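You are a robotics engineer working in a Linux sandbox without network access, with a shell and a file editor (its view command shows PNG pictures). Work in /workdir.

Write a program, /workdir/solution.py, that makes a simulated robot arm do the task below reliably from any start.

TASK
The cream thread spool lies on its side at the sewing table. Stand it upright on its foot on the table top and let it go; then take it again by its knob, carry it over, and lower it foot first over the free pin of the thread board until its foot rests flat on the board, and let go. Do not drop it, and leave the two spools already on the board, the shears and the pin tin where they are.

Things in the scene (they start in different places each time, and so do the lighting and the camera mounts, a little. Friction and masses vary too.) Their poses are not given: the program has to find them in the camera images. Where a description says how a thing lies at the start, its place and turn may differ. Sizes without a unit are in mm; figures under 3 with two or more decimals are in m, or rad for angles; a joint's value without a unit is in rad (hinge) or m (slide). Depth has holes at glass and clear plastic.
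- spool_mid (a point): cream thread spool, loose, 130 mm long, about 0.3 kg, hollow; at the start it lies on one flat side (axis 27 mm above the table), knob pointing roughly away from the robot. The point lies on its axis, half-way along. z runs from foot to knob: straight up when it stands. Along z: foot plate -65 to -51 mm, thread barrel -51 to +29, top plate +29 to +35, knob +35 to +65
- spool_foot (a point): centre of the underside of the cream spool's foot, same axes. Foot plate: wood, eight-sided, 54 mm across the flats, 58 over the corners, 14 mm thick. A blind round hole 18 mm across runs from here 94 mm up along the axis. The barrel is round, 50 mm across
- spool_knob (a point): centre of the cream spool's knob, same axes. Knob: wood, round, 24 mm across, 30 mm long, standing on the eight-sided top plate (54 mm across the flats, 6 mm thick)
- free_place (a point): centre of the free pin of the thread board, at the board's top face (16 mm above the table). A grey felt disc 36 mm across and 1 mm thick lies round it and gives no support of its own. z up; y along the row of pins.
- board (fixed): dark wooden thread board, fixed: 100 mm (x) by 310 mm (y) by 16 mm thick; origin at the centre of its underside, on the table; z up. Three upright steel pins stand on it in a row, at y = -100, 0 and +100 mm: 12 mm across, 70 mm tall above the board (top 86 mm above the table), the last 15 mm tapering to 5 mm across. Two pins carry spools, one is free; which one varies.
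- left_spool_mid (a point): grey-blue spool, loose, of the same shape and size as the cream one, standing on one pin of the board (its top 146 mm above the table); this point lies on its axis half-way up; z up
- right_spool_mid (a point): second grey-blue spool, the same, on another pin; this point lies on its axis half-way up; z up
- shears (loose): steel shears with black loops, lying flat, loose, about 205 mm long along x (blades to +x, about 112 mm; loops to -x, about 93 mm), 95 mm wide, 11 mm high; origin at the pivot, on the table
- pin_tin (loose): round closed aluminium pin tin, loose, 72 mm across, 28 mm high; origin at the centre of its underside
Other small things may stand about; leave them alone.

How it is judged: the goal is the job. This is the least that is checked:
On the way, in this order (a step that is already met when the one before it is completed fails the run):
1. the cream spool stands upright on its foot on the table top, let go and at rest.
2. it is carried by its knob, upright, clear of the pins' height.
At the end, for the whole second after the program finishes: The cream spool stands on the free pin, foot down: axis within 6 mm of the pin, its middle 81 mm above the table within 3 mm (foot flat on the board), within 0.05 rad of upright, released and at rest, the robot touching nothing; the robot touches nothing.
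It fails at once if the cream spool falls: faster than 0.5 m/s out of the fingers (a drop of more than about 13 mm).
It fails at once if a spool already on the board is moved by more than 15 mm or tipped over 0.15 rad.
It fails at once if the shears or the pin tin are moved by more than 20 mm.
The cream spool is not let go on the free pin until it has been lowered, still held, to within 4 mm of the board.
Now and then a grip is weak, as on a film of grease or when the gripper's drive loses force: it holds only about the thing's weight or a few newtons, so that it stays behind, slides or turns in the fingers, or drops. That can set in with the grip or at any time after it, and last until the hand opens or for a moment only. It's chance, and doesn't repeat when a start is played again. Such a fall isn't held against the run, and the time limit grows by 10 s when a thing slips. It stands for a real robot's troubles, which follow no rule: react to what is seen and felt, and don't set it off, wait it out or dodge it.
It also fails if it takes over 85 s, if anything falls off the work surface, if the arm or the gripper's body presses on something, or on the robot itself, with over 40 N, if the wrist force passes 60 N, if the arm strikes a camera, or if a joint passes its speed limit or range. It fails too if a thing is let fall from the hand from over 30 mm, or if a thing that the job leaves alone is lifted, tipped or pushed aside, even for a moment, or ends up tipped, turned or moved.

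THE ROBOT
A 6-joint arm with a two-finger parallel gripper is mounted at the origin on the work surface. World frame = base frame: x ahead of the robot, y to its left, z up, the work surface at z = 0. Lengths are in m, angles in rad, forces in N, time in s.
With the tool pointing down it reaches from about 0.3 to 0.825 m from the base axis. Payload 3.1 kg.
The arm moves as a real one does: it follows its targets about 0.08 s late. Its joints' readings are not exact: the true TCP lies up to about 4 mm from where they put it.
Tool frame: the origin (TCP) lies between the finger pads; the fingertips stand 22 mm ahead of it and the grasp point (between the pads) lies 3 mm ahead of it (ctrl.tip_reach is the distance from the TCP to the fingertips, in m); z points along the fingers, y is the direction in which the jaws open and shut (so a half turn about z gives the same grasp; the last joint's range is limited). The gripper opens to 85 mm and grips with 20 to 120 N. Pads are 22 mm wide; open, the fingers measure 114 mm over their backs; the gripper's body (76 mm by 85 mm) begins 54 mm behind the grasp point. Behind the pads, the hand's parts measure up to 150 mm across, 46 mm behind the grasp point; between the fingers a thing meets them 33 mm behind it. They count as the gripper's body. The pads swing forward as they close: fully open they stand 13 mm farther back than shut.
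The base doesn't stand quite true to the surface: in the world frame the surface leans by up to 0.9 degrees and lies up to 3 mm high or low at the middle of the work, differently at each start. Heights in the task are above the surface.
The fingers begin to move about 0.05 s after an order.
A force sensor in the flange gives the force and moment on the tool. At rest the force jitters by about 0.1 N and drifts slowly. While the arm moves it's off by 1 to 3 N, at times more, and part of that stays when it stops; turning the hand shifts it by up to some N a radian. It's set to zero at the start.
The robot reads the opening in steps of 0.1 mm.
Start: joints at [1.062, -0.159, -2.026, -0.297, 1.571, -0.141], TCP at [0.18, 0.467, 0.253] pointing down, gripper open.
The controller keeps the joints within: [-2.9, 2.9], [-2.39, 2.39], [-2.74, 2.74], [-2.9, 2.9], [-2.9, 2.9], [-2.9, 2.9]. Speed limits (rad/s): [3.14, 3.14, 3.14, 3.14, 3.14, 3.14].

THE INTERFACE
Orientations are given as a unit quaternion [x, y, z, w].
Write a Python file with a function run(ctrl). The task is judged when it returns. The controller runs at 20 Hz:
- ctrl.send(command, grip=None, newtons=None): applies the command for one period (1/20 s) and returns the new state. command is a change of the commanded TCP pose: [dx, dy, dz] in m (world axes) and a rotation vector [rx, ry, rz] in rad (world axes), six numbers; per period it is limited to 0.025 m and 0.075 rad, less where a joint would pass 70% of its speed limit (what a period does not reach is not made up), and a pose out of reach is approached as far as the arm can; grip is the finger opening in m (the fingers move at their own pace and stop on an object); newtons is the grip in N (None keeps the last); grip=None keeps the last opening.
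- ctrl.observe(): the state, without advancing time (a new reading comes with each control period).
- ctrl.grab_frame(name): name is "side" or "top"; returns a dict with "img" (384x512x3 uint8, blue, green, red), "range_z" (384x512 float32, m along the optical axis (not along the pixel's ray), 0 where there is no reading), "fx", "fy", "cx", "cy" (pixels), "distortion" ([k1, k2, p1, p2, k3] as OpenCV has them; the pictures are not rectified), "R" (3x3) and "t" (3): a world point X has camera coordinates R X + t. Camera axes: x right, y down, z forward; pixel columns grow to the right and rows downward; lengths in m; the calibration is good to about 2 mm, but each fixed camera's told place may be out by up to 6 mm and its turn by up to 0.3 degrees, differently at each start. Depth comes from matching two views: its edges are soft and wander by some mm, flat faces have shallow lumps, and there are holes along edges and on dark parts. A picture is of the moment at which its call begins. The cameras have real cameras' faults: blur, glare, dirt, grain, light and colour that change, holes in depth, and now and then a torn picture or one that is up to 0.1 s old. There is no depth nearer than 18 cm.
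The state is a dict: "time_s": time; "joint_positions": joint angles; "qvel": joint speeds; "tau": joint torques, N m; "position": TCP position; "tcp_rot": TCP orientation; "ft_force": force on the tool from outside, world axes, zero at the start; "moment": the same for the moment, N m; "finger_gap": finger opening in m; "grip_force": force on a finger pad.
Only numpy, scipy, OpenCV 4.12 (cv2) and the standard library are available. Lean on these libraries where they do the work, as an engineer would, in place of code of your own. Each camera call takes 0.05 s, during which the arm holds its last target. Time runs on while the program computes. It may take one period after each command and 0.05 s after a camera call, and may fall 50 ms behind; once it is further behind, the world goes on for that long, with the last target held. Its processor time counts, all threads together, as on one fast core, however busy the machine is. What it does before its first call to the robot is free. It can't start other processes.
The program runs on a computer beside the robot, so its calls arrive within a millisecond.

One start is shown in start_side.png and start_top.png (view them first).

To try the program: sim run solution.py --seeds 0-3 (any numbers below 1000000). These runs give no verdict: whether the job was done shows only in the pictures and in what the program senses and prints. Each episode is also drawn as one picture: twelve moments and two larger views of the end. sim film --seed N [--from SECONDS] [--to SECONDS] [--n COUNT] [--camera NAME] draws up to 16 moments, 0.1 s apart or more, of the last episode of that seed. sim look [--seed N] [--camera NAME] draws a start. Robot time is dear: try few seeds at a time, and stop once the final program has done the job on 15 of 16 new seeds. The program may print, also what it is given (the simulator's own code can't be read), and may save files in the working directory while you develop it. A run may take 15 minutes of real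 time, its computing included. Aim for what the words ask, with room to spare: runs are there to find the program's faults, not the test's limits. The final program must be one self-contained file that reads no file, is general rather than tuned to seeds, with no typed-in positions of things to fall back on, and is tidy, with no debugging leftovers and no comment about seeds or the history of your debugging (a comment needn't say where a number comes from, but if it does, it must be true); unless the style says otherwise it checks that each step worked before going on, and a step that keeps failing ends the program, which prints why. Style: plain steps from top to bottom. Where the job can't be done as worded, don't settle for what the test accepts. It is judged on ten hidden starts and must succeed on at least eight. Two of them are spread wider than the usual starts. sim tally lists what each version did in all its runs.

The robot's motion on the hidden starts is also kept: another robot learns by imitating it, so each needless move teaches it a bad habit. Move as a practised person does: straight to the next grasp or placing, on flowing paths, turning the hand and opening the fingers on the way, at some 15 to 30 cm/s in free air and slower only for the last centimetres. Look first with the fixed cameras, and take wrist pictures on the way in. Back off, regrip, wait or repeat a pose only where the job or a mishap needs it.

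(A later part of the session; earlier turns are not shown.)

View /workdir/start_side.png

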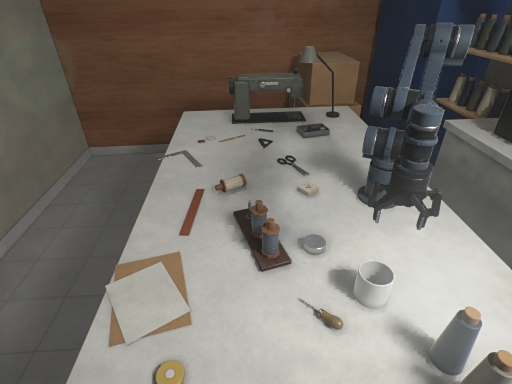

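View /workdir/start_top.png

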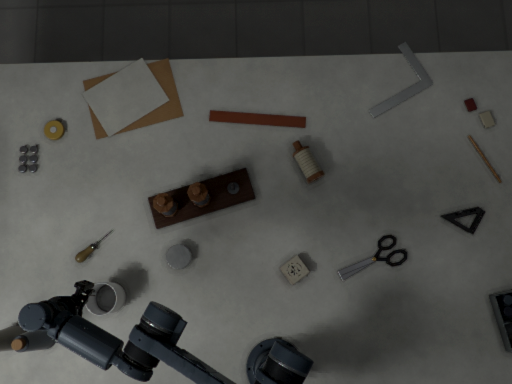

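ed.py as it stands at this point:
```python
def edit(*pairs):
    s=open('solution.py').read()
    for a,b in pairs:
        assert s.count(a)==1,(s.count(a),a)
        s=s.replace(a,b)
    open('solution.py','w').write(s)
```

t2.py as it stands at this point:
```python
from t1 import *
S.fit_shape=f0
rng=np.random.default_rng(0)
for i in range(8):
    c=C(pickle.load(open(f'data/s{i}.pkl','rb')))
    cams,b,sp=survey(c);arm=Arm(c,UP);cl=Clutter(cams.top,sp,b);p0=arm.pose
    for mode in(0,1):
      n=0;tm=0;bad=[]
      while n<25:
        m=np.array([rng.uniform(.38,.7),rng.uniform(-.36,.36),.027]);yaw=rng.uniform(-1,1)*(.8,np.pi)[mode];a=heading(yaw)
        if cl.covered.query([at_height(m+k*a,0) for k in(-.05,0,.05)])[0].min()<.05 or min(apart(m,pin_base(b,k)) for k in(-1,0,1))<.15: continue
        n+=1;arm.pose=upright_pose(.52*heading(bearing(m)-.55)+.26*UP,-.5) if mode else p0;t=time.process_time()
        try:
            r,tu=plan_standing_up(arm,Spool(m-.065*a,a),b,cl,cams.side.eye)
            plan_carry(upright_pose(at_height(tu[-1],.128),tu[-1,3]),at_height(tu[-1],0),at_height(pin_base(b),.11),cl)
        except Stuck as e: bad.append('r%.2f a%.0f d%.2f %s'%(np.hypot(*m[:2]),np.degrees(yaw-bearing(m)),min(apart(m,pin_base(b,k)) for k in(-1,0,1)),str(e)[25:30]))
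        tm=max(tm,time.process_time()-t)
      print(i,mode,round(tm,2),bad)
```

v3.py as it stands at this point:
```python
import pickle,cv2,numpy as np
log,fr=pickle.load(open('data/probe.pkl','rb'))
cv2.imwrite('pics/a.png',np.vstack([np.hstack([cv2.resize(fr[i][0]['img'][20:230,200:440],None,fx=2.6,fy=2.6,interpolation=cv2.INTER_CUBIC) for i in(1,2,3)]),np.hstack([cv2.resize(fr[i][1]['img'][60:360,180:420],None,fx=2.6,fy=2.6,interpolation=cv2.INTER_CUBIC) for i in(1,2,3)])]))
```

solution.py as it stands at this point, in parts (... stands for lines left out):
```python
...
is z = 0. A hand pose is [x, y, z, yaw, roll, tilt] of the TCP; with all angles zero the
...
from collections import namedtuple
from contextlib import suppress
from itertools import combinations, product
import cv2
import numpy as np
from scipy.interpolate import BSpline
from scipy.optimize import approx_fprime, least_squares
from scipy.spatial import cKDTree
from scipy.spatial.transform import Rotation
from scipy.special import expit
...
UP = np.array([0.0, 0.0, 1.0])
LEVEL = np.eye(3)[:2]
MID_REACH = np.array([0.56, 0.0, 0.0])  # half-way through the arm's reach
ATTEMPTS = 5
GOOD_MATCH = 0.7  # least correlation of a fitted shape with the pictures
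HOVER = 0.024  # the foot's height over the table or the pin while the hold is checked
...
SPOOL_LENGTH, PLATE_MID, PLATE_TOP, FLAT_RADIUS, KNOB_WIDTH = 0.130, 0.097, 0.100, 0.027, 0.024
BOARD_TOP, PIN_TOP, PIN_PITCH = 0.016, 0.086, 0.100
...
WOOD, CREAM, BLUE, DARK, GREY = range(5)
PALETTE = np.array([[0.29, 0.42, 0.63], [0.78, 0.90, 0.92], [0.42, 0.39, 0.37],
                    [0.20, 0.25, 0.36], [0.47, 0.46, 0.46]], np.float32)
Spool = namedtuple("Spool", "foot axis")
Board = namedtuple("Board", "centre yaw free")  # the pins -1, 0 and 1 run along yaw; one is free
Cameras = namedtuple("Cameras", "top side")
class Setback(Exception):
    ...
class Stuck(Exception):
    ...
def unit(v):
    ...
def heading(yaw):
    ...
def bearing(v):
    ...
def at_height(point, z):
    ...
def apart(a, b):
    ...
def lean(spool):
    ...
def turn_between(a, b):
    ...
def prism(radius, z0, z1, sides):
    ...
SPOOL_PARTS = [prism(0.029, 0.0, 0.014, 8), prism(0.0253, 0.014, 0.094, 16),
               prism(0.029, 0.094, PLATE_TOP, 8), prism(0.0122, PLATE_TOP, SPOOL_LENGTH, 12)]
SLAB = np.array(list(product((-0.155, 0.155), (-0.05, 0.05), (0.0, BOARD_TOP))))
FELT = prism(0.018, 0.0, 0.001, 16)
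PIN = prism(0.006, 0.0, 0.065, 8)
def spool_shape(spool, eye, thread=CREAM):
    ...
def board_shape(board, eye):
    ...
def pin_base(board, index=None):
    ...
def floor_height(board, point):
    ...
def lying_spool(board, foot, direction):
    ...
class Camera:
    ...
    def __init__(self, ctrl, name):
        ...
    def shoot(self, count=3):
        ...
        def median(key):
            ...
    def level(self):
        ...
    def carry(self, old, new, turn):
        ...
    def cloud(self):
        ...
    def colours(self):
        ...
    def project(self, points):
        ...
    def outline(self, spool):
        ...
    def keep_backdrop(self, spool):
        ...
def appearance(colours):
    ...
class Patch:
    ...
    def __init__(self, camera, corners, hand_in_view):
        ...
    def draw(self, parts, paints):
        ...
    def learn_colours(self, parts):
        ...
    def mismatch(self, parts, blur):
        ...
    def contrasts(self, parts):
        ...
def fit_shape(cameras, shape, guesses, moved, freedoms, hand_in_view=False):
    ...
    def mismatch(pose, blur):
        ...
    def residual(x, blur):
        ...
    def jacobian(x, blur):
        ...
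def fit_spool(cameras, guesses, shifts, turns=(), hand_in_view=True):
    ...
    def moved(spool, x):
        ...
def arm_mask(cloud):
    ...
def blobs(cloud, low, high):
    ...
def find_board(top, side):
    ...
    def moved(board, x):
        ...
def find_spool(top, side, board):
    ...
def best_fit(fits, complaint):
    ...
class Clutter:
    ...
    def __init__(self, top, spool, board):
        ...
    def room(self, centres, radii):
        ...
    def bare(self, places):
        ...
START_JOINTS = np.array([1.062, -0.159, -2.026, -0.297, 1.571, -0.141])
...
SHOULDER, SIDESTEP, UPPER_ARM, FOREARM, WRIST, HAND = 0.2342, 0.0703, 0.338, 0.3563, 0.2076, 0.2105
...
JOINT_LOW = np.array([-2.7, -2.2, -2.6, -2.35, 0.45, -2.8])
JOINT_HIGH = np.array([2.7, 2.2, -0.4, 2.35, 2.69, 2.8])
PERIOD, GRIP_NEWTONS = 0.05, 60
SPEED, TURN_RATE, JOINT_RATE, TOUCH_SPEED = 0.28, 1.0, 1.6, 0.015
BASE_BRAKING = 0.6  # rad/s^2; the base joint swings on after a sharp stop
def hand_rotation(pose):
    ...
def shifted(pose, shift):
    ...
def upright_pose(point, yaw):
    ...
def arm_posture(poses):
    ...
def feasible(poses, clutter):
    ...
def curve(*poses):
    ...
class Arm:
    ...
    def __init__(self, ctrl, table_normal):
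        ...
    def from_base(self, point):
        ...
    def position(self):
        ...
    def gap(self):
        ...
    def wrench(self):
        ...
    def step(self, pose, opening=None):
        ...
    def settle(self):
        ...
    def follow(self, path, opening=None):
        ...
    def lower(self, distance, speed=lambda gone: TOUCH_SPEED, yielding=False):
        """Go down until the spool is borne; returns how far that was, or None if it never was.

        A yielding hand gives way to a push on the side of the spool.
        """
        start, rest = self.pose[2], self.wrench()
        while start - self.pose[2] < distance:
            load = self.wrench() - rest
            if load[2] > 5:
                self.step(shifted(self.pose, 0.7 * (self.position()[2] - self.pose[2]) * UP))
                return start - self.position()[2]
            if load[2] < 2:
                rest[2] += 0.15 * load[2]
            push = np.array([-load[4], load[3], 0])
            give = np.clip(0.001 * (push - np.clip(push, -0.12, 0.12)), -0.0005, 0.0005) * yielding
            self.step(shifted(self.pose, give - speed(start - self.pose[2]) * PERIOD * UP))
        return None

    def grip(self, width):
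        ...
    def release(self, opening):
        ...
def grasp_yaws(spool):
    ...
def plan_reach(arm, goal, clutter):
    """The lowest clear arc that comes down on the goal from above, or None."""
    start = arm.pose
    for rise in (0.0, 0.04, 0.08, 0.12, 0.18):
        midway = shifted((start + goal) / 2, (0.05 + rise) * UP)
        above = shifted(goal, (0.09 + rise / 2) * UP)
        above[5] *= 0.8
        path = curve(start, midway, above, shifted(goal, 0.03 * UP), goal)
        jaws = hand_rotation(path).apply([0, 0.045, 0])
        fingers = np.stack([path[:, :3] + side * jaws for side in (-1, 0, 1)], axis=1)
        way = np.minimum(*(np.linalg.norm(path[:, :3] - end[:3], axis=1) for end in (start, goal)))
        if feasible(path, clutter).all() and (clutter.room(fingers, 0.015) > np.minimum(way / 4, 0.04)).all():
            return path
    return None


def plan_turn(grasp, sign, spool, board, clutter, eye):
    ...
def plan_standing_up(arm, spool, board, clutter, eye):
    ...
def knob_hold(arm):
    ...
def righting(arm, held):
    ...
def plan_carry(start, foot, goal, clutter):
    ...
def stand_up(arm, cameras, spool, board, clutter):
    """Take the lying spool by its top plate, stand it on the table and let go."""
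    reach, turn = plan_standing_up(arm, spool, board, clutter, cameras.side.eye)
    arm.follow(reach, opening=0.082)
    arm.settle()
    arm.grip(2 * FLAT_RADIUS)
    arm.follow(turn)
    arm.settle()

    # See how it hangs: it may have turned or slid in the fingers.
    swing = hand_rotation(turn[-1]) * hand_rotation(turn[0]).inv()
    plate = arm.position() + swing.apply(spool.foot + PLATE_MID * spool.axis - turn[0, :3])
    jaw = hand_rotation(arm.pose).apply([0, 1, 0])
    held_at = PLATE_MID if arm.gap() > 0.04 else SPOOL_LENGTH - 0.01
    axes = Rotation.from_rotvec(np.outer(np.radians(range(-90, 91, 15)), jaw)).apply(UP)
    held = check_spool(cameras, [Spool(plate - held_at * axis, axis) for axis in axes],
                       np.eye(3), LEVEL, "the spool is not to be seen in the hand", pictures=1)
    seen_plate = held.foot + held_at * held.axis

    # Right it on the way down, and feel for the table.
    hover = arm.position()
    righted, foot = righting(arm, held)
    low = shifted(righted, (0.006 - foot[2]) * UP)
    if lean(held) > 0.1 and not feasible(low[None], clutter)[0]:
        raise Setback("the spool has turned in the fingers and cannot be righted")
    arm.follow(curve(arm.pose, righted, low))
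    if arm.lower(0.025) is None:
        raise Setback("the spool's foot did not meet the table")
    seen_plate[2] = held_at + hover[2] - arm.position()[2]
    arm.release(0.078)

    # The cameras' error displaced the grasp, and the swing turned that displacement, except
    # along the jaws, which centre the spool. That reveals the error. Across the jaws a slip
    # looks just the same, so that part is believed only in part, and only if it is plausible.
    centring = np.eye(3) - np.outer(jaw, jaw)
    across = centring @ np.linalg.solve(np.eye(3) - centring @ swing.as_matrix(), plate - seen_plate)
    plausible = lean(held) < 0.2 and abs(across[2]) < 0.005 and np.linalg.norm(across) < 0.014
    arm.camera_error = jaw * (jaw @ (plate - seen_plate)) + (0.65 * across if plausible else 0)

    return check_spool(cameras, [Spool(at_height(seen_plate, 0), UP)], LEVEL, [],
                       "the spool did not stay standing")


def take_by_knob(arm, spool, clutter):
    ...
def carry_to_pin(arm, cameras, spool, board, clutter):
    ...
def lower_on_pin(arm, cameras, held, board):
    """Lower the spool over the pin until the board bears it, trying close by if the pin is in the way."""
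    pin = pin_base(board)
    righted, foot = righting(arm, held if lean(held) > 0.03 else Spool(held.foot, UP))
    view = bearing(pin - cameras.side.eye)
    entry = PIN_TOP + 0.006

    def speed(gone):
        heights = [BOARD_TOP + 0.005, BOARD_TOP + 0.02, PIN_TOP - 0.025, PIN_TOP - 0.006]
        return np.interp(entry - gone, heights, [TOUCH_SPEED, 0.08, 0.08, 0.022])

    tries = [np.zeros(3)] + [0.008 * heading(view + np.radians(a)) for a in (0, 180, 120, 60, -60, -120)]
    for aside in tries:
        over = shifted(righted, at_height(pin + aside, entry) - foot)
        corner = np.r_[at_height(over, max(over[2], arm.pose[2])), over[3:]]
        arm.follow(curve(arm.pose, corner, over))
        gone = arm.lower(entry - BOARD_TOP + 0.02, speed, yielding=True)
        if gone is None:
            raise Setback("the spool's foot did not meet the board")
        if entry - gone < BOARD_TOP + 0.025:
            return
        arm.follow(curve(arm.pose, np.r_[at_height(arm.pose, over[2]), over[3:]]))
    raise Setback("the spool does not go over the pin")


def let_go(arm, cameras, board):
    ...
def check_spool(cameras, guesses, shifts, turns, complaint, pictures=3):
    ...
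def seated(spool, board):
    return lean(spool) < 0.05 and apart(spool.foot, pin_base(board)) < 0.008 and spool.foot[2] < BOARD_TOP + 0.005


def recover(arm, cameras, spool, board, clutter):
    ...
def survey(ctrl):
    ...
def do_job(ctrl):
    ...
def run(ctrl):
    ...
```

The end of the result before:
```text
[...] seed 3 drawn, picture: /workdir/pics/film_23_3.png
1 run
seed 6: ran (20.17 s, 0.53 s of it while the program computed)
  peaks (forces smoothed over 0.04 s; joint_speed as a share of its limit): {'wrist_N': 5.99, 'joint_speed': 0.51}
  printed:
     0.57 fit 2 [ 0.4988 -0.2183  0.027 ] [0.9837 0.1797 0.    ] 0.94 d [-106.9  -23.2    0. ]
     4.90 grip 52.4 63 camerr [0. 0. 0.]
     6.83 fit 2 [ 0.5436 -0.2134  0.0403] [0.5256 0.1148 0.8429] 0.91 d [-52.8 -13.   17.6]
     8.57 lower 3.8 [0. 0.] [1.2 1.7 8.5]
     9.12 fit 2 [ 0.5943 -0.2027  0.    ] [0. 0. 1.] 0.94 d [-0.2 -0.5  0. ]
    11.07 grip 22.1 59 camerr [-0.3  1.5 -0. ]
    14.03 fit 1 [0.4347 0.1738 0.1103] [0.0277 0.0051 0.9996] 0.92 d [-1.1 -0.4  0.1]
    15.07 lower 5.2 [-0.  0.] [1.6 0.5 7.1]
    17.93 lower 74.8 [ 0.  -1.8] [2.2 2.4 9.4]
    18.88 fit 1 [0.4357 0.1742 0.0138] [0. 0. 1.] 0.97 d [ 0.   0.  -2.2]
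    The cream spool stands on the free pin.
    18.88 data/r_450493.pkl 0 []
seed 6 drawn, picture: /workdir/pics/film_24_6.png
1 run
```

```bash
cd /workdir; python3 - <<'E'
from ed import edit
edit(('lean(held) > 0.03 else','lean(held) > 0.04 else'),
('''        """Go down until the spool is borne; returns how far that was, or None if it never was.
''','''        """Go down, at most by `distance`, until the spool is borne; returns how far that was.
'''),
('''PERIOD * UP))
        return None
''','''PERIOD * UP))
        raise Setback("the spool met nothing to stand on")
'''),
('''    if arm.lower(0.025) is None:
        raise Setback("the spool's foot did not meet the table")
''','''    arm.lower(0.025)
'''),
('''        gone = arm.lower(entry - BOARD_TOP + 0.02, speed, yielding=True)
        if gone is None:
            raise Setback("the spool's foot did not meet the board")
        if entry - gone < BOARD_TOP + 0.025:
            return
''','''        to_go = entry - BOARD_TOP
        to_go -= arm.lower(to_go + 0.02, speed, yielding=True)
        if 0.003 < to_go < 0.05:
            # Either it binds on the pin, and a firmer push frees it, or it has slid down in
            # the fingers, by less than the length of knob they hold, and is on the board.
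            to_go -= arm.lower(to_go + 0.02, yielding=True)
        if to_go < 0.022:
            return
'''),
('''    return lean(spool) < 0.05 and apart(spool.foot, pin_base(board)) < 0.008 and spool.foot[2] < BOARD_TOP + 0.005
''','''    return (lean(spool) < 0.05 and apart(spool.foot, pin_base(board)) < 0.008
            and spool.foot[2] < BOARD_TOP + 0.005)
'''),
('''        if feasible(path, clutter).all() and (clutter.room(fingers, 0.015) > np.minimum(way / 4, 0.04)).all():
''','''        fingers_clear = clutter.room(fingers, 0.015) > np.minimum(way / 4, 0.04)
        if fingers_clear.all() and feasible(path, clutter).all():
'''))
E
export OMP_NUM_THREADS=1 OPENBLAS_NUM_THREADS=1; sed -e 's/uniform(.38,.7),rng.uniform(-.36,.36)/uniform(.33,.72),rng.uniform(-.4,.4)/; s/in(0,1):/in(0,):/; s/n<25/n<80/; s/<.15: cont/<.12: cont/' t2.py > t6.py; python3 t6.py; sed -n '/-- the job/,$p' solution.py; grep -n -i 'dbg\|seed' solution.py; awk 'length>106' solution.py; wc -l solution.py
```

```text
0 0 0.02 []
1 0 0.08 ['r0.79 a-12 d0.34 stand']
2 0 0.07 ['r0.79 a-8 d0.49 stand', 'r0.77 a2 d0.52 stand']
3 0 0.06 ['r0.79 a16 d0.63 stand']
4 0 0.04 []
5 0 0.08 ['r0.79 a-8 d0.46 stand']
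6 0 0.04 []
7 0 0.04 ['r0.79 a-11 d0.16 stand']
# ---------------------------------------------------------------- the job

def stand_up(arm, cameras, spool, board, clutter):
    """Take the lying spool by its top plate, stand it on the table and let go."""
    reach, turn = plan_standing_up(arm, spool, board, clutter, cameras.side.eye)
    arm.follow(reach, opening=0.082)
    arm.settle()
    arm.grip(2 * FLAT_RADIUS)
    arm.follow(turn)
    arm.settle()

    # See how it hangs: it may have turned or slid in the fingers.
    swing = hand_rotation(turn[-1]) * hand_rotation(turn[0]).inv()
    plate = arm.position() + swing.apply(spool.foot + PLATE_MID * spool.axis - turn[0, :3])
    jaw = hand_rotation(arm.pose).apply([0, 1, 0])
    held_at = PLATE_MID if arm.gap() > 0.04 else SPOOL_LENGTH - 0.01
    axes = Rotation.from_rotvec(np.outer(np.radians(range(-90, 91, 15)), jaw)).apply(UP)
    held = check_spool(cameras, [Spool(plate - held_at * axis, axis) for axis in axes],
                       np.eye(3), LEVEL, "the spool is not to be seen in the hand", pictures=1)
    seen_plate = held.foot + held_at * held.axis

    # Right it on the way down, and feel for the table.
    hover = arm.position()
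    righted, foot = righting(arm, held)
    low = shifted(righted, (0.006 - foot[2]) * UP)
    if lean(held) > 0.1 and not feasible(low[None], clutter)[0]:
        raise Setback("the spool has turned in the fingers and cannot be righted")
    arm.follow(curve(arm.pose, righted, low))
    arm.lower(0.025)
    seen_plate[2] = held_at + hover[2] - arm.position()[2]
    arm.release(0.078)

    # The cameras' error displaced the grasp, and the swing turned that displacement, except
    # along the jaws, which centre the spool. That reveals the error. Across the jaws a slip
    # looks just the same, so that part is believed only in part, and only if it is plausible.
    centring = np.eye(3) - np.outer(jaw, jaw)
    across = centring @ np.linalg.solve(np.eye(3) - centring @ swing.as_matrix(), plate - seen_plate)
    plausible = lean(held) < 0.2 and abs(across[2]) < 0.005 and np.linalg.norm(across) < 0.014
    arm.camera_error = jaw * (jaw @ (plate - seen_plate)) + (0.65 * across if plausible else 0)

    return check_spool(cameras, [Spool(at_height(seen_plate, 0), UP)], LEVEL, [],
                       "the spool did not stay standing")


def take_by_knob(arm, spool, clutter):
    """Grip the standing spool's knob from above; a hand that is already round it just turns."""
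    knob = spool.foot + knob_hold(arm)
    grasp = upright_pose(knob, arm.pose[3])
    if apart(knob, arm.pose) < 0.025:
        midway = (arm.pose + grasp) / 2
        midway[2] = max(midway[2], knob[2] + 0.02)
        path, opening = curve(arm.pose, midway, grasp), None
    else:
        path, opening = plan_reach(arm, grasp, clutter), 0.06
    if path is None:
        raise Stuck("there is no clear way to the spool's knob")
    arm.follow(path, opening)
    arm.grip(KNOB_WIDTH)


def carry_to_pin(arm, cameras, spool, board, clutter):
    """Carry the spool to just over the free pin; returns how it hangs there."""
    goal = at_height(pin_base(board), PIN_TOP + HOVER)
    arm.follow(plan_carry(arm.pose, spool.foot, goal, clutter))
    arm.settle()

    # The arm hides it from above; from the side it shows its height and its place across the view.
    foot = goal + arm.position() - arm.pose[:3]
    across = unit(np.cross(UP, foot - cameras.side.eye))
    jaw = hand_rotation(arm.pose).apply([0, 1, 0])
    return check_spool([cameras.side], [Spool(foot - slid * UP, UP) for slid in (0, 0.008, 0.016)],
                       [across, UP], [jaw], "the spool is not to be seen over the pin")


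def lower_on_pin(arm, cameras, held, board):
    """Lower the spool over the pin until the board bears it, trying close by if the pin is in the way."""
    pin = pin_base(board)
    righted, foot = righting(arm, held if lean(held) > 0.04 else Spool(held.foot, UP))
    view = bearing(pin - cameras.side.eye)
    entry = PIN_TOP + 0.006

    def speed(gone):
        heights = [BOARD_TOP + 0.005, BOARD_TOP + 0.02, PIN_TOP - 0.025, PIN_TOP - 0.006]
        return np.interp(entry - gone, heights, [TOUCH_SPEED, 0.08, 0.08, 0.022])

    tries = [np.zeros(3)] + [0.008 * heading(view + np.radians(a)) for a in (0, 180, 120, 60, -60, -120)]
    for aside in tries:
        over = shifted(righted, at_height(pin + aside, entry) - foot)
        corner = np.r_[at_height(over, max(over[2], arm.pose[2])), over[3:]]
        arm.follow(curve(arm.pose, corner, over))
        to_go = entry - BOARD_TOP
        to_go -= arm.lower(to_go + 0.02, speed, yielding=True)
        if 0.003 < to_go < 0.05:
            # Either it binds on the pin, and a firmer push frees it, or it has slid down in
            # the fingers, by less than the length of knob they hold, and is on the board.
            to_go -= arm.lower(to_go + 0.02, yielding=True)
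        if to_go < 0.022:
            return
        arm.follow(curve(arm.pose, np.r_[at_height(arm.pose, over[2]), over[3:]]))
    raise Setback("the spool does not go over the pin")


def let_go(arm, cameras, board):
    """Open, lift the hand clear and see that the spool is seated."""
    arm.release(0.05)
    arm.follow(curve(arm.pose, shifted(arm.pose, 0.06 * UP)))
    spool = check_spool([cameras.side], [Spool(pin_base(board), UP)], [UP], [],
                        "the spool is not to be seen on the pin")
    if not seated(spool, board):
        raise Setback("the spool does not rest on the board")
    return spool


def check_spool(cameras, guesses, shifts, turns, complaint, pictures=3):
    """Look for the spool where it ought to be; a poor picture is taken once more."""
    fits = []
    for count in (pictures, 3):
        for camera in cameras:
            camera.shoot(count)
        fits.append(fit_spool(cameras, guesses, shifts, turns))
        if fits[-1][1] >= GOOD_MATCH:
            break
    return best_fit(fits, complaint)


def seated(spool, board):
    return (lean(spool) < 0.05 and apart(spool.foot, pin_base(board)) < 0.008
            and spool.foot[2] < BOARD_TOP + 0.005)


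def recover(arm, cameras, spool, board, clutter):
    """After a setback, put down what is still held and find the spool again."""
    if arm.holding:
        if lean(spool) < 0.05:
            foot = at_height(arm.pose[:3] - knob_hold(arm), PIN_TOP + HOVER)
            arm.follow(curve(arm.pose, np.r_[foot + knob_hold(arm), arm.pose[3:]]))
            arm.follow(plan_carry(arm.pose, foot, spool.foot + HOVER * UP, clutter))
        arm.lower(arm.pose[2] - FLAT_RADIUS)
    arm.release(0.078)
    with suppress(Setback):
        if apart(pin_base(board), arm.pose) < 0.025:
            return let_go(arm, cameras, board)
        if lean(spool) < 0.05 and apart(spool.foot, arm.pose) < 0.06:
            return check_spool(cameras, [spool], LEVEL, [], "the spool has left its place")

    # Lift the hand and swing it out of both cameras' way.
    raised = np.r_[at_height(arm.pose, 0.25), arm.pose[3], 0, arm.pose[5] / 2]
    away = max(bearing(raised) - 0.55, -1.4)
    aside = upright_pose(0.52 * heading(away) + 0.26 * UP, away)
    arm.follow(curve(arm.pose, (arm.pose + raised) / 2, raised, aside))
    for camera in cameras:
        camera.shoot()
    return find_spool(*cameras, board)


def survey(ctrl):
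    """The first look: the cameras, the board and the cream spool."""
    for _ in range(3):
        try:
            cameras = Cameras(Camera(ctrl, "top"), Camera(ctrl, "side"))
            board = find_board(*cameras)
            spool = find_spool(*cameras, board)
        except Setback as setback:
            print(f"Looking again: {setback}.")
            continue
        for camera in cameras:
            camera.keep_backdrop(spool)
        return cameras, board, spool
    raise Stuck("the board and the spool were not found")


def do_job(ctrl):
    cameras, board, spool = survey(ctrl)
    arm = Arm(ctrl, unit(cameras.top.table_normal + cameras.side.table_normal))
    clutter = Clutter(cameras.top, spool, board)
    for attempt in range(ATTEMPTS):
        try:
            if attempt:
                spool = recover(arm, cameras, spool, board, clutter)
                if seated(spool, board):
                    print("The spool is found seated after the setback.")
                    return
            if lean(spool) > 0.05:
                spool = stand_up(arm, cameras, spool, board, clutter)
            take_by_knob(arm, spool, clutter)
            held = carry_to_pin(arm, cameras, spool, board, clutter)
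            lower_on_pin(arm, cameras, held, board)
            let_go(arm, cameras, board)
            return
        except Setback as setback:
            print(f"Setback at {arm.state['time_s']:.1f} s: {setback}.")
    raise Stuck(f"{ATTEMPTS} attempts failed")


def run(ctrl):
    try:
        do_job(ctrl)
        print("The cream spool stands on the free pin.")
    except Stuck as reason:
        print(f"Giving up: {reason}.")
894 solution.py
```

```bash
cd /workdir; sim run solution.py --seeds 100-107
```

```text
seed 100: ran (22.28 s, 0.38 s of it while the program computed)
  peaks (forces smoothed over 0.04 s; joint_speed as a share of its limit): {'wrist_N': 5.27, 'joint_speed': 0.33}
  printed:
    Setback at 11.9 s: the spool slipped out of the fingers.
    The cream spool stands on the free pin.
seed 101: ran (17.12 s, 0.42 s of it while the program computed)
  peaks (forces smoothed over 0.04 s; joint_speed as a share of its limit): {'wrist_N': 5.59, 'joint_speed': 0.52}
  printed:
    The cream spool stands on the free pin.
seed 102: ran (19.01 s, 0.46 s of it while the program computed)
  peaks (forces smoothed over 0.04 s; joint_speed as a share of its limit): {'wrist_N': 5.16, 'joint_speed': 0.52}
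  printed:
    The cream spool stands on the free pin.
seed 103: ran (18.35 s, 0.4 s of it while the program computed)
  peaks (forces smoothed over 0.04 s; joint_speed as a share of its limit): {'wrist_N': 7.26, 'joint_speed': 0.53}
  printed:
    The cream spool stands on the free pin.
seed 104: ran (18.56 s, 0.51 s of it while the program computed)
  peaks (forces smoothed over 0.04 s; joint_speed as a share of its limit): {'wrist_N': 5.73, 'joint_speed': 0.52}
  printed:
    The cream spool stands on the free pin.
seed 105: ran (19.37 s, 0.47 s of it while the program computed)
  peaks (forces smoothed over 0.04 s; joint_speed as a share of its limit): {'wrist_N': 5.2, 'joint_speed': 0.51}
  printed:
    The cream spool stands on the free pin.
seed 106: ran (18.81 s, 0.51 s of it while the program computed)
  peaks (forces smoothed over 0.04 s; joint_speed as a share of its limit): {'wrist_N': 4.94, 'joint_speed': 0.53}
  printed:
    The cream spool stands on the free pin.
seed 107: ran (18.27 s, 0.42 s of it while the program computed)
  peaks (forces smoothed over 0.04 s; joint_speed as a share of its limit): {'wrist_N': 6.98, 'joint_speed': 0.32}
  printed:
    The cream spool stands on the free pin.
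seed 100 drawn, picture: /workdir/pics/film_32_100.png
seed 101 drawn, picture: /workdir/pics/film_32_101.png
seed 102 drawn, picture: /workdir/pics/film_32_102.png
seed 103 drawn, picture: /workdir/pics/film_32_103.png
seed 104 drawn, picture: /workdir/pics/film_32_104.png
seed 105 drawn, picture: /workdir/pics/film_32_105.png
seed 106 drawn, picture: /workdir/pics/film_32_106.png
seed 107 drawn, picture: /workdir/pics/film_32_107.png
8 run
```

```bash
cd /workdir; sim film --seed 100 --from 9.5 --to 15 --n 12; sim tally | tail -3
```

View /workdir/pics/film_32_100.png

```text
picture: /workdir/pics/part_0_100.png
version 6, droptest.py: 1 runs, on seeds 3; peak wrist force 11 N, highest fall 31 mm, largest shift of a thing to be left alone 0 mm
version 7, misstest.py: 1 runs, on seeds 6; peak wrist force 6 N, highest fall 0 mm, largest shift of a thing to be left alone 0 mm
version 8, solution.py as it stands: 8 runs, on seeds 100-107; peak wrist force 7 N, highest fall 0 mm, largest shift of a thing to be left alone 0 mm
```

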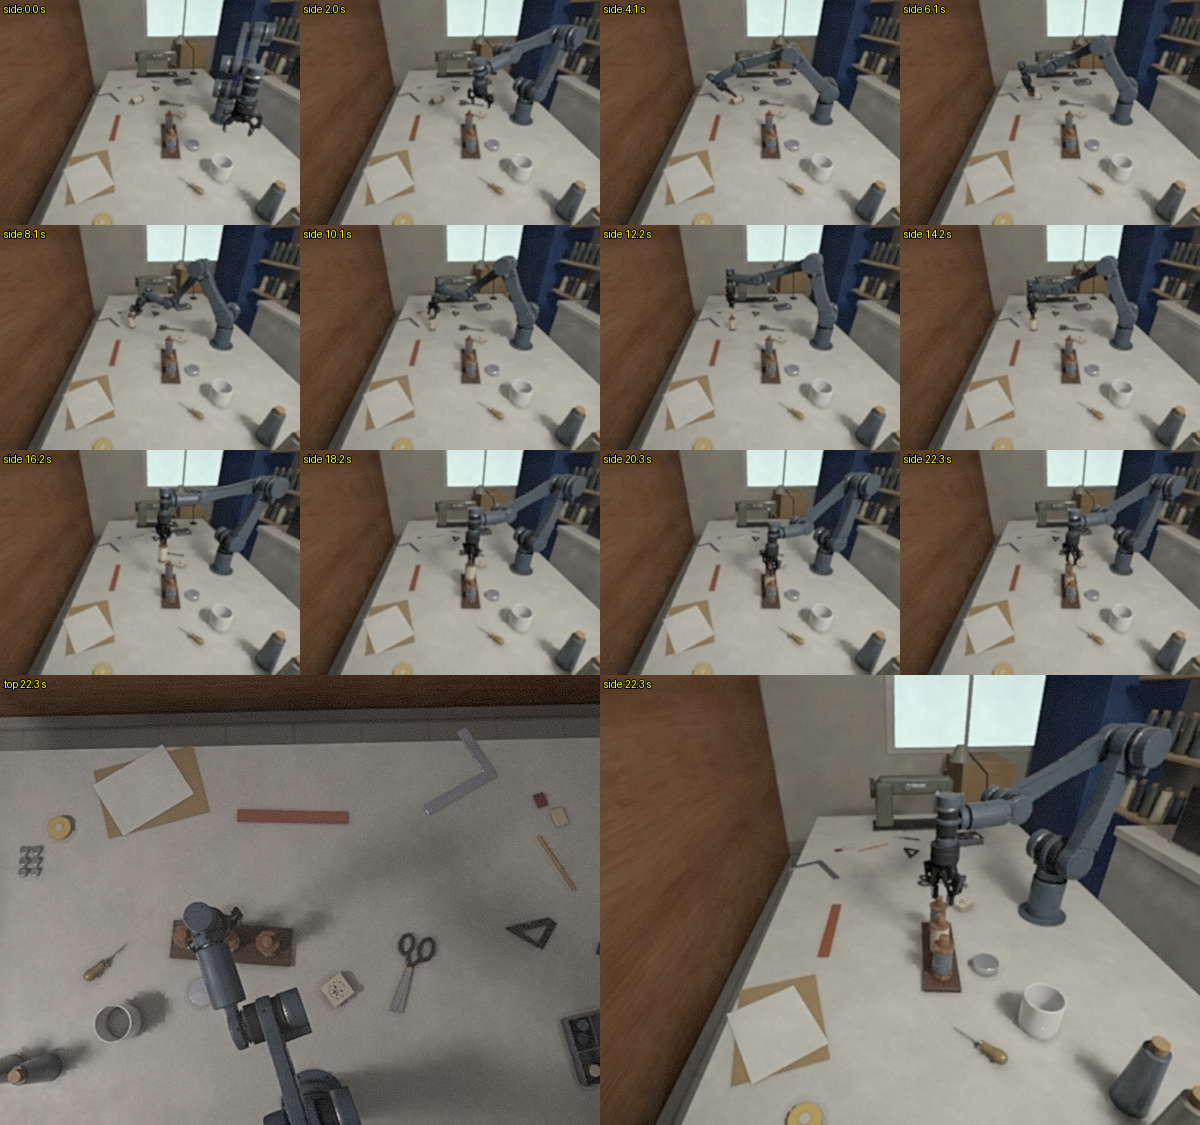

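```bash
cd /workdir; sim run solution.py --seeds 108-115 | grep -v drawn; sim tally | tail -1; python3 - <<'E'
import cv2,glob,numpy as np
ims=[]
for s in range(100,116):
    im=cv2.resize(cv2.imread(glob.glob(f'pics/film_*_{s}.png')[0])[810:1040,790:1020],(460,460),interpolation=cv2.INTER_CUBIC)
    cv2.putText(im,str(s),(5,450),0,.8,(0,0,255),2);ims.append(im)
cv2.imwrite('pics/a.png',np.vstack([np.hstack(ims[i:i+4]) for i in range(0,16,4)]))
E
```

View /workdir/pics/a.png

```text
seed 108: ran (19.6 s, 0.45 s of it while the program computed)
  peaks (forces smoothed over 0.04 s; joint_speed as a share of its limit): {'wrist_N': 5.76, 'joint_speed': 0.51}
  printed:
    The cream spool stands on the free pin.
seed 109: ran (17.63 s, 0.58 s of it while the program computed)
  peaks (forces smoothed over 0.04 s; joint_speed as a share of its limit): {'wrist_N': 5.74, 'joint_speed': 0.52}
  printed:
    The cream spool stands on the free pin.
seed 110: ran (26.07 s, 0.47 s of it while the program computed)
  peaks (forces smoothed over 0.04 s; joint_speed as a share of its limit): {'wrist_N': 15.39, 'joint_speed': 0.52}
  printed:
    Setback at 4.6 s: the fingers closed to 44 mm, not 54.
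    The cream spool stands on the free pin.
seed 111: ran (18.57 s, 0.53 s of it while the program computed)
  peaks (forces smoothed over 0.04 s; joint_speed as a share of its limit): {'wrist_N': 6.85, 'joint_speed': 0.5}
  printed:
    The cream spool stands on the free pin.
seed 112: ran (19.69 s, 0.44 s of it while the program computed)
  peaks (forces smoothed over 0.04 s; joint_speed as a share of its limit): {'wrist_N': 5.83, 'joint_speed': 0.52}
  printed:
    The cream spool stands on the free pin.
seed 113: ran (19.42 s, 0.47 s of it while the program computed)
  peaks (forces smoothed over 0.04 s; joint_speed as a share of its limit): {'wrist_N': 6.59, 'joint_speed': 0.52}
  printed:
    The cream spool stands on the free pin.
seed 114: ran (19.09 s, 0.44 s of it while the program computed)
  peaks (forces smoothed over 0.04 s; joint_speed as a share of its limit): {'wrist_N': 6.62, 'joint_speed': 0.53}
  printed:
    The cream spool stands on the free pin.
seed 115: ran (18.02 s, 0.42 s of it while the program computed)
  peaks (forces smoothed over 0.04 s; joint_speed as a share of its limit): {'wrist_N': 5.65, 'joint_speed': 0.52}
  printed:
    The cream spool stands on the free pin.
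8 run
version 8, solution.py as it stands: 16 runs, on seeds 100-115; peak wrist force 15 N, highest fall 0 mm, largest shift of a thing to be left alone 0 mm
```

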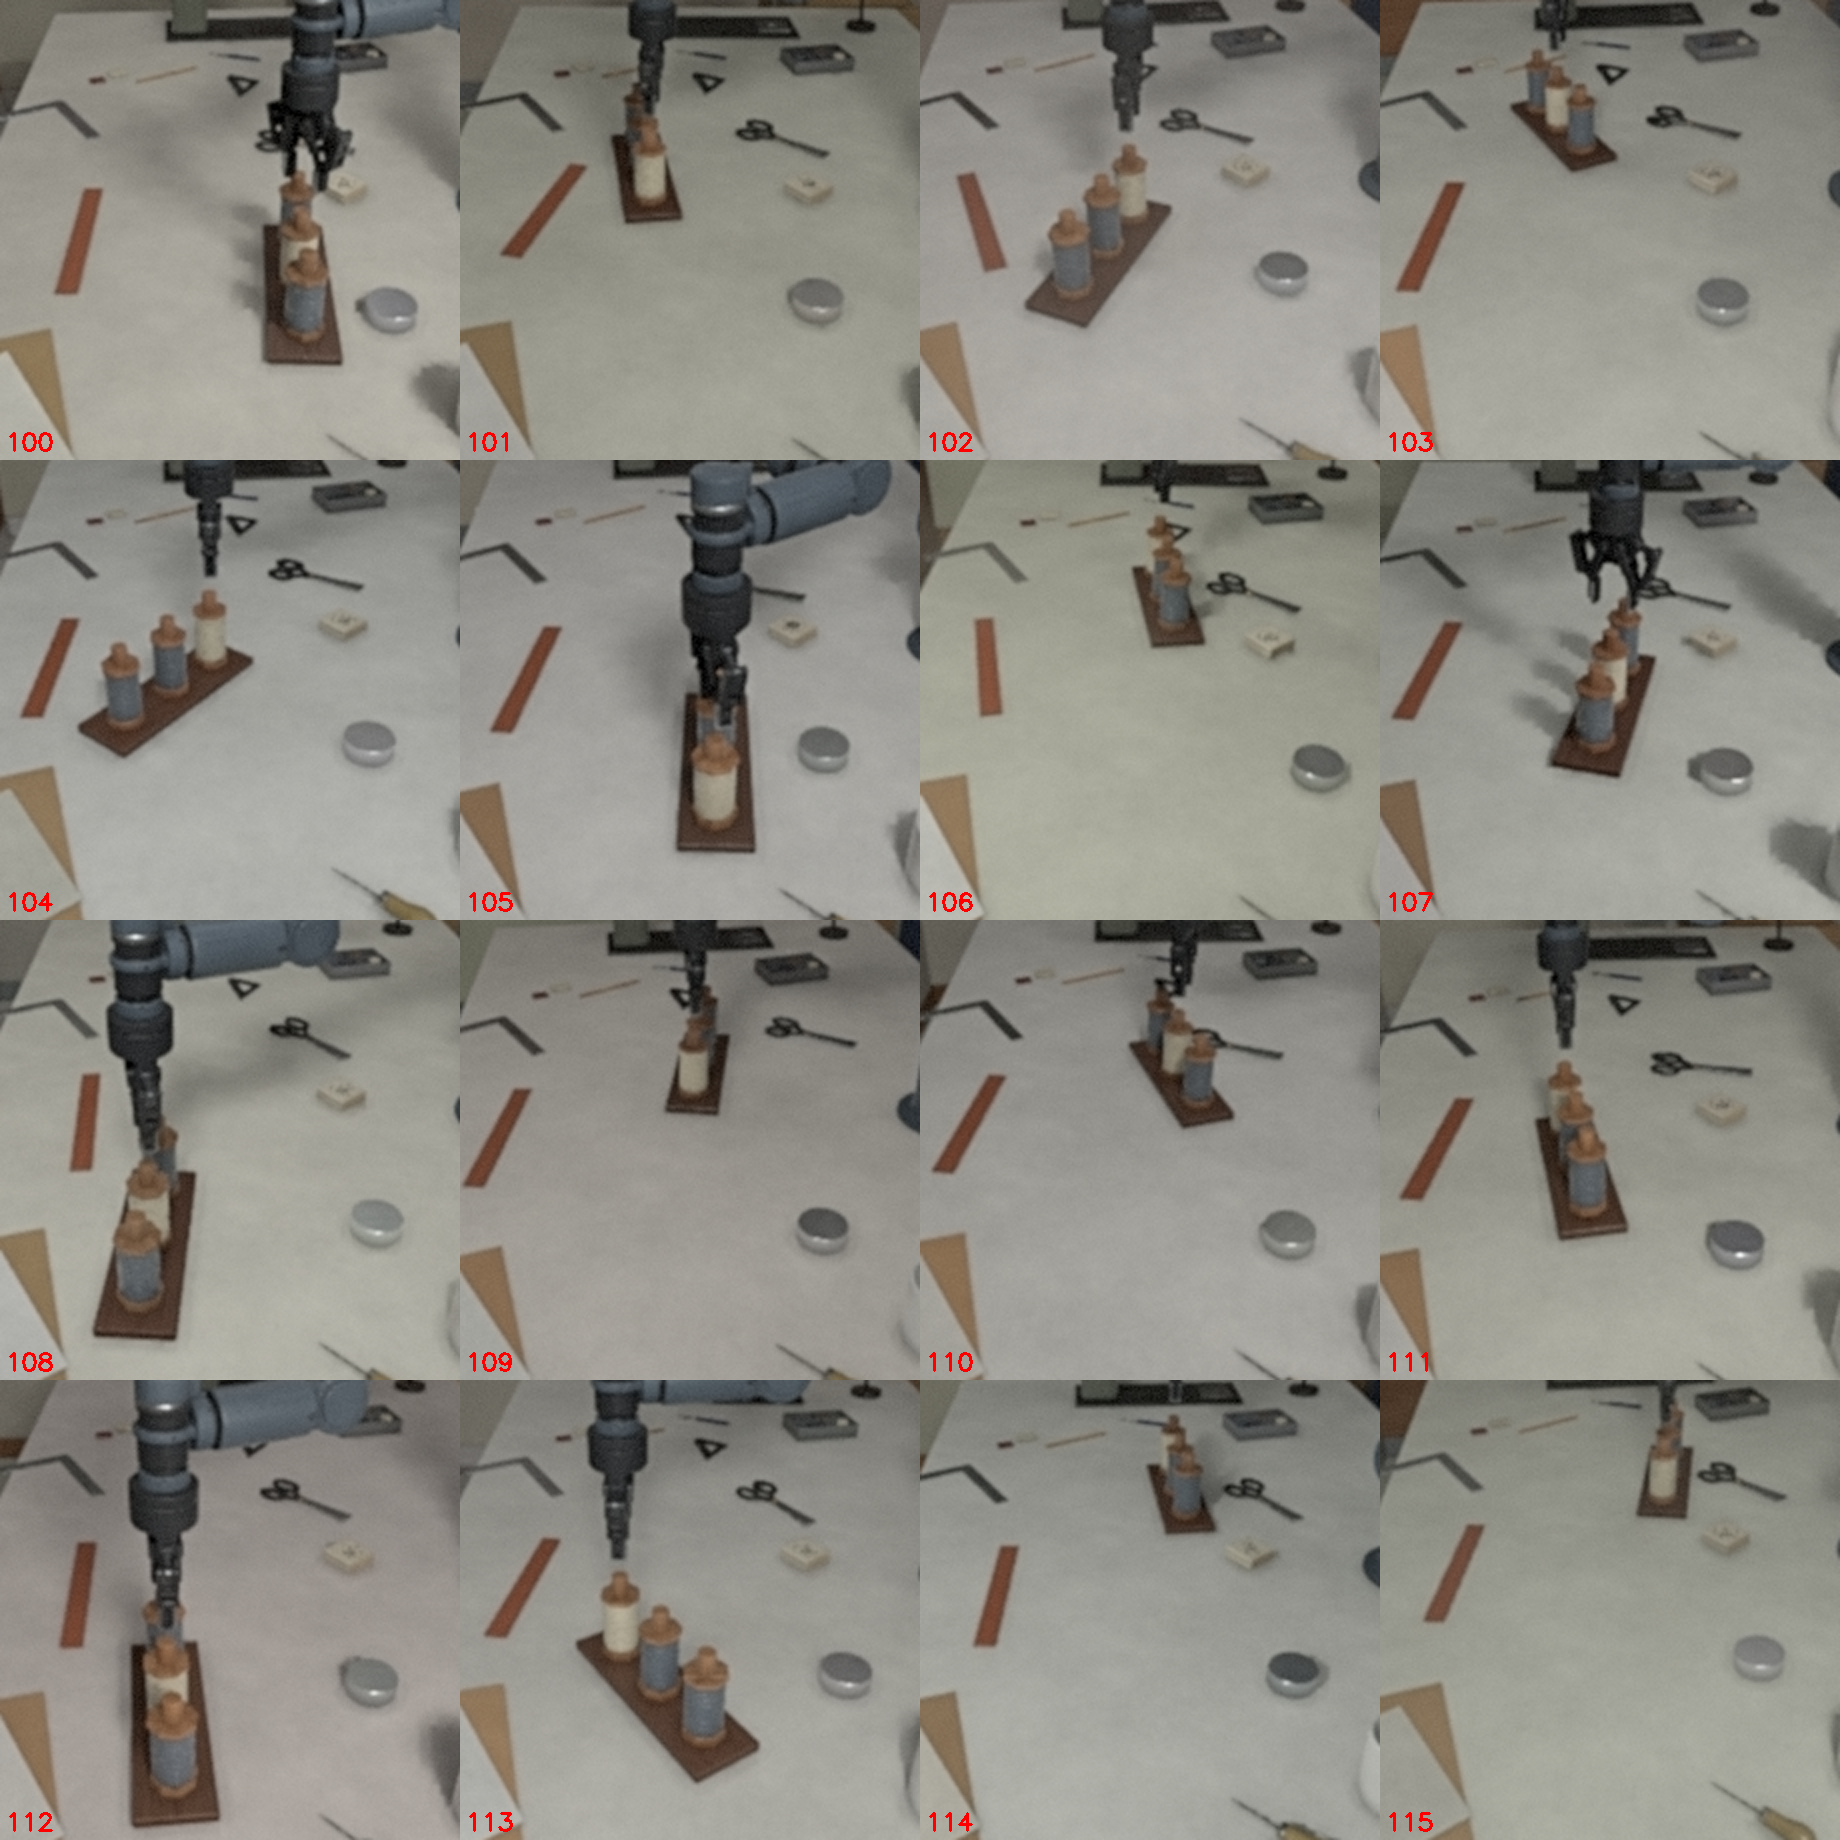

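```bash
cd /workdir; sim film --seed 110 --from 4.0 --to 5.0 --n 4 --camera side; mkdir -p dev; for f in *.py; do [ $f = solution.py ] || mv $f dev/; done; rm -rf __pycache__; ls; sim tally | tail -1
```

View /workdir/pics/part_0_110.png

```text
picture: /workdir/pics/part_1_110.png
data
dev
pics
solution.py
start_side.png
start_top.png
version 8, solution.py as it stands: 16 runs, on seeds 100-115; peak wrist force 15 N, highest fall 0 mm, largest shift of a thing to be left alone 0 mm
```

```text
The path /workdir/pics/part_0_110.png does not exist. Please provide a valid path.
```

View /workdir/pics/part_1_110.png

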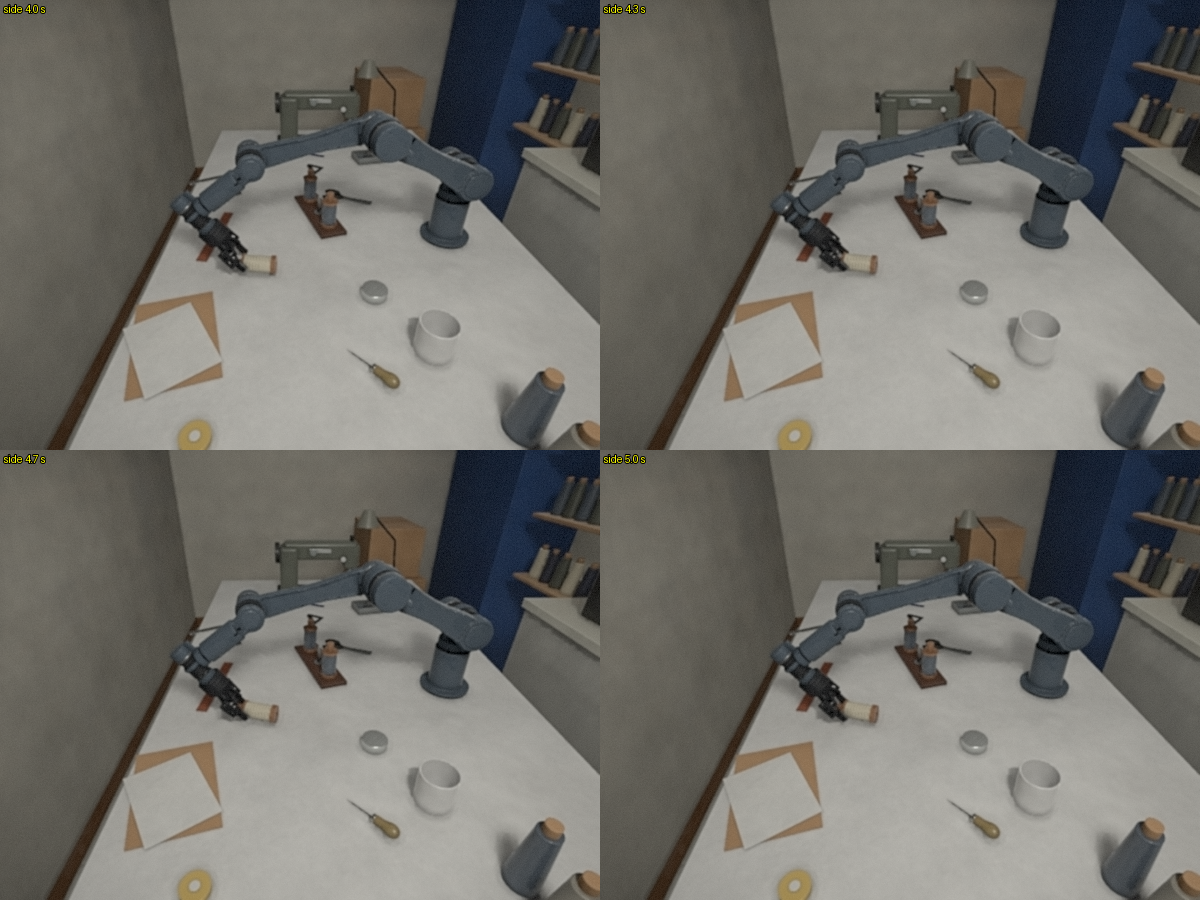

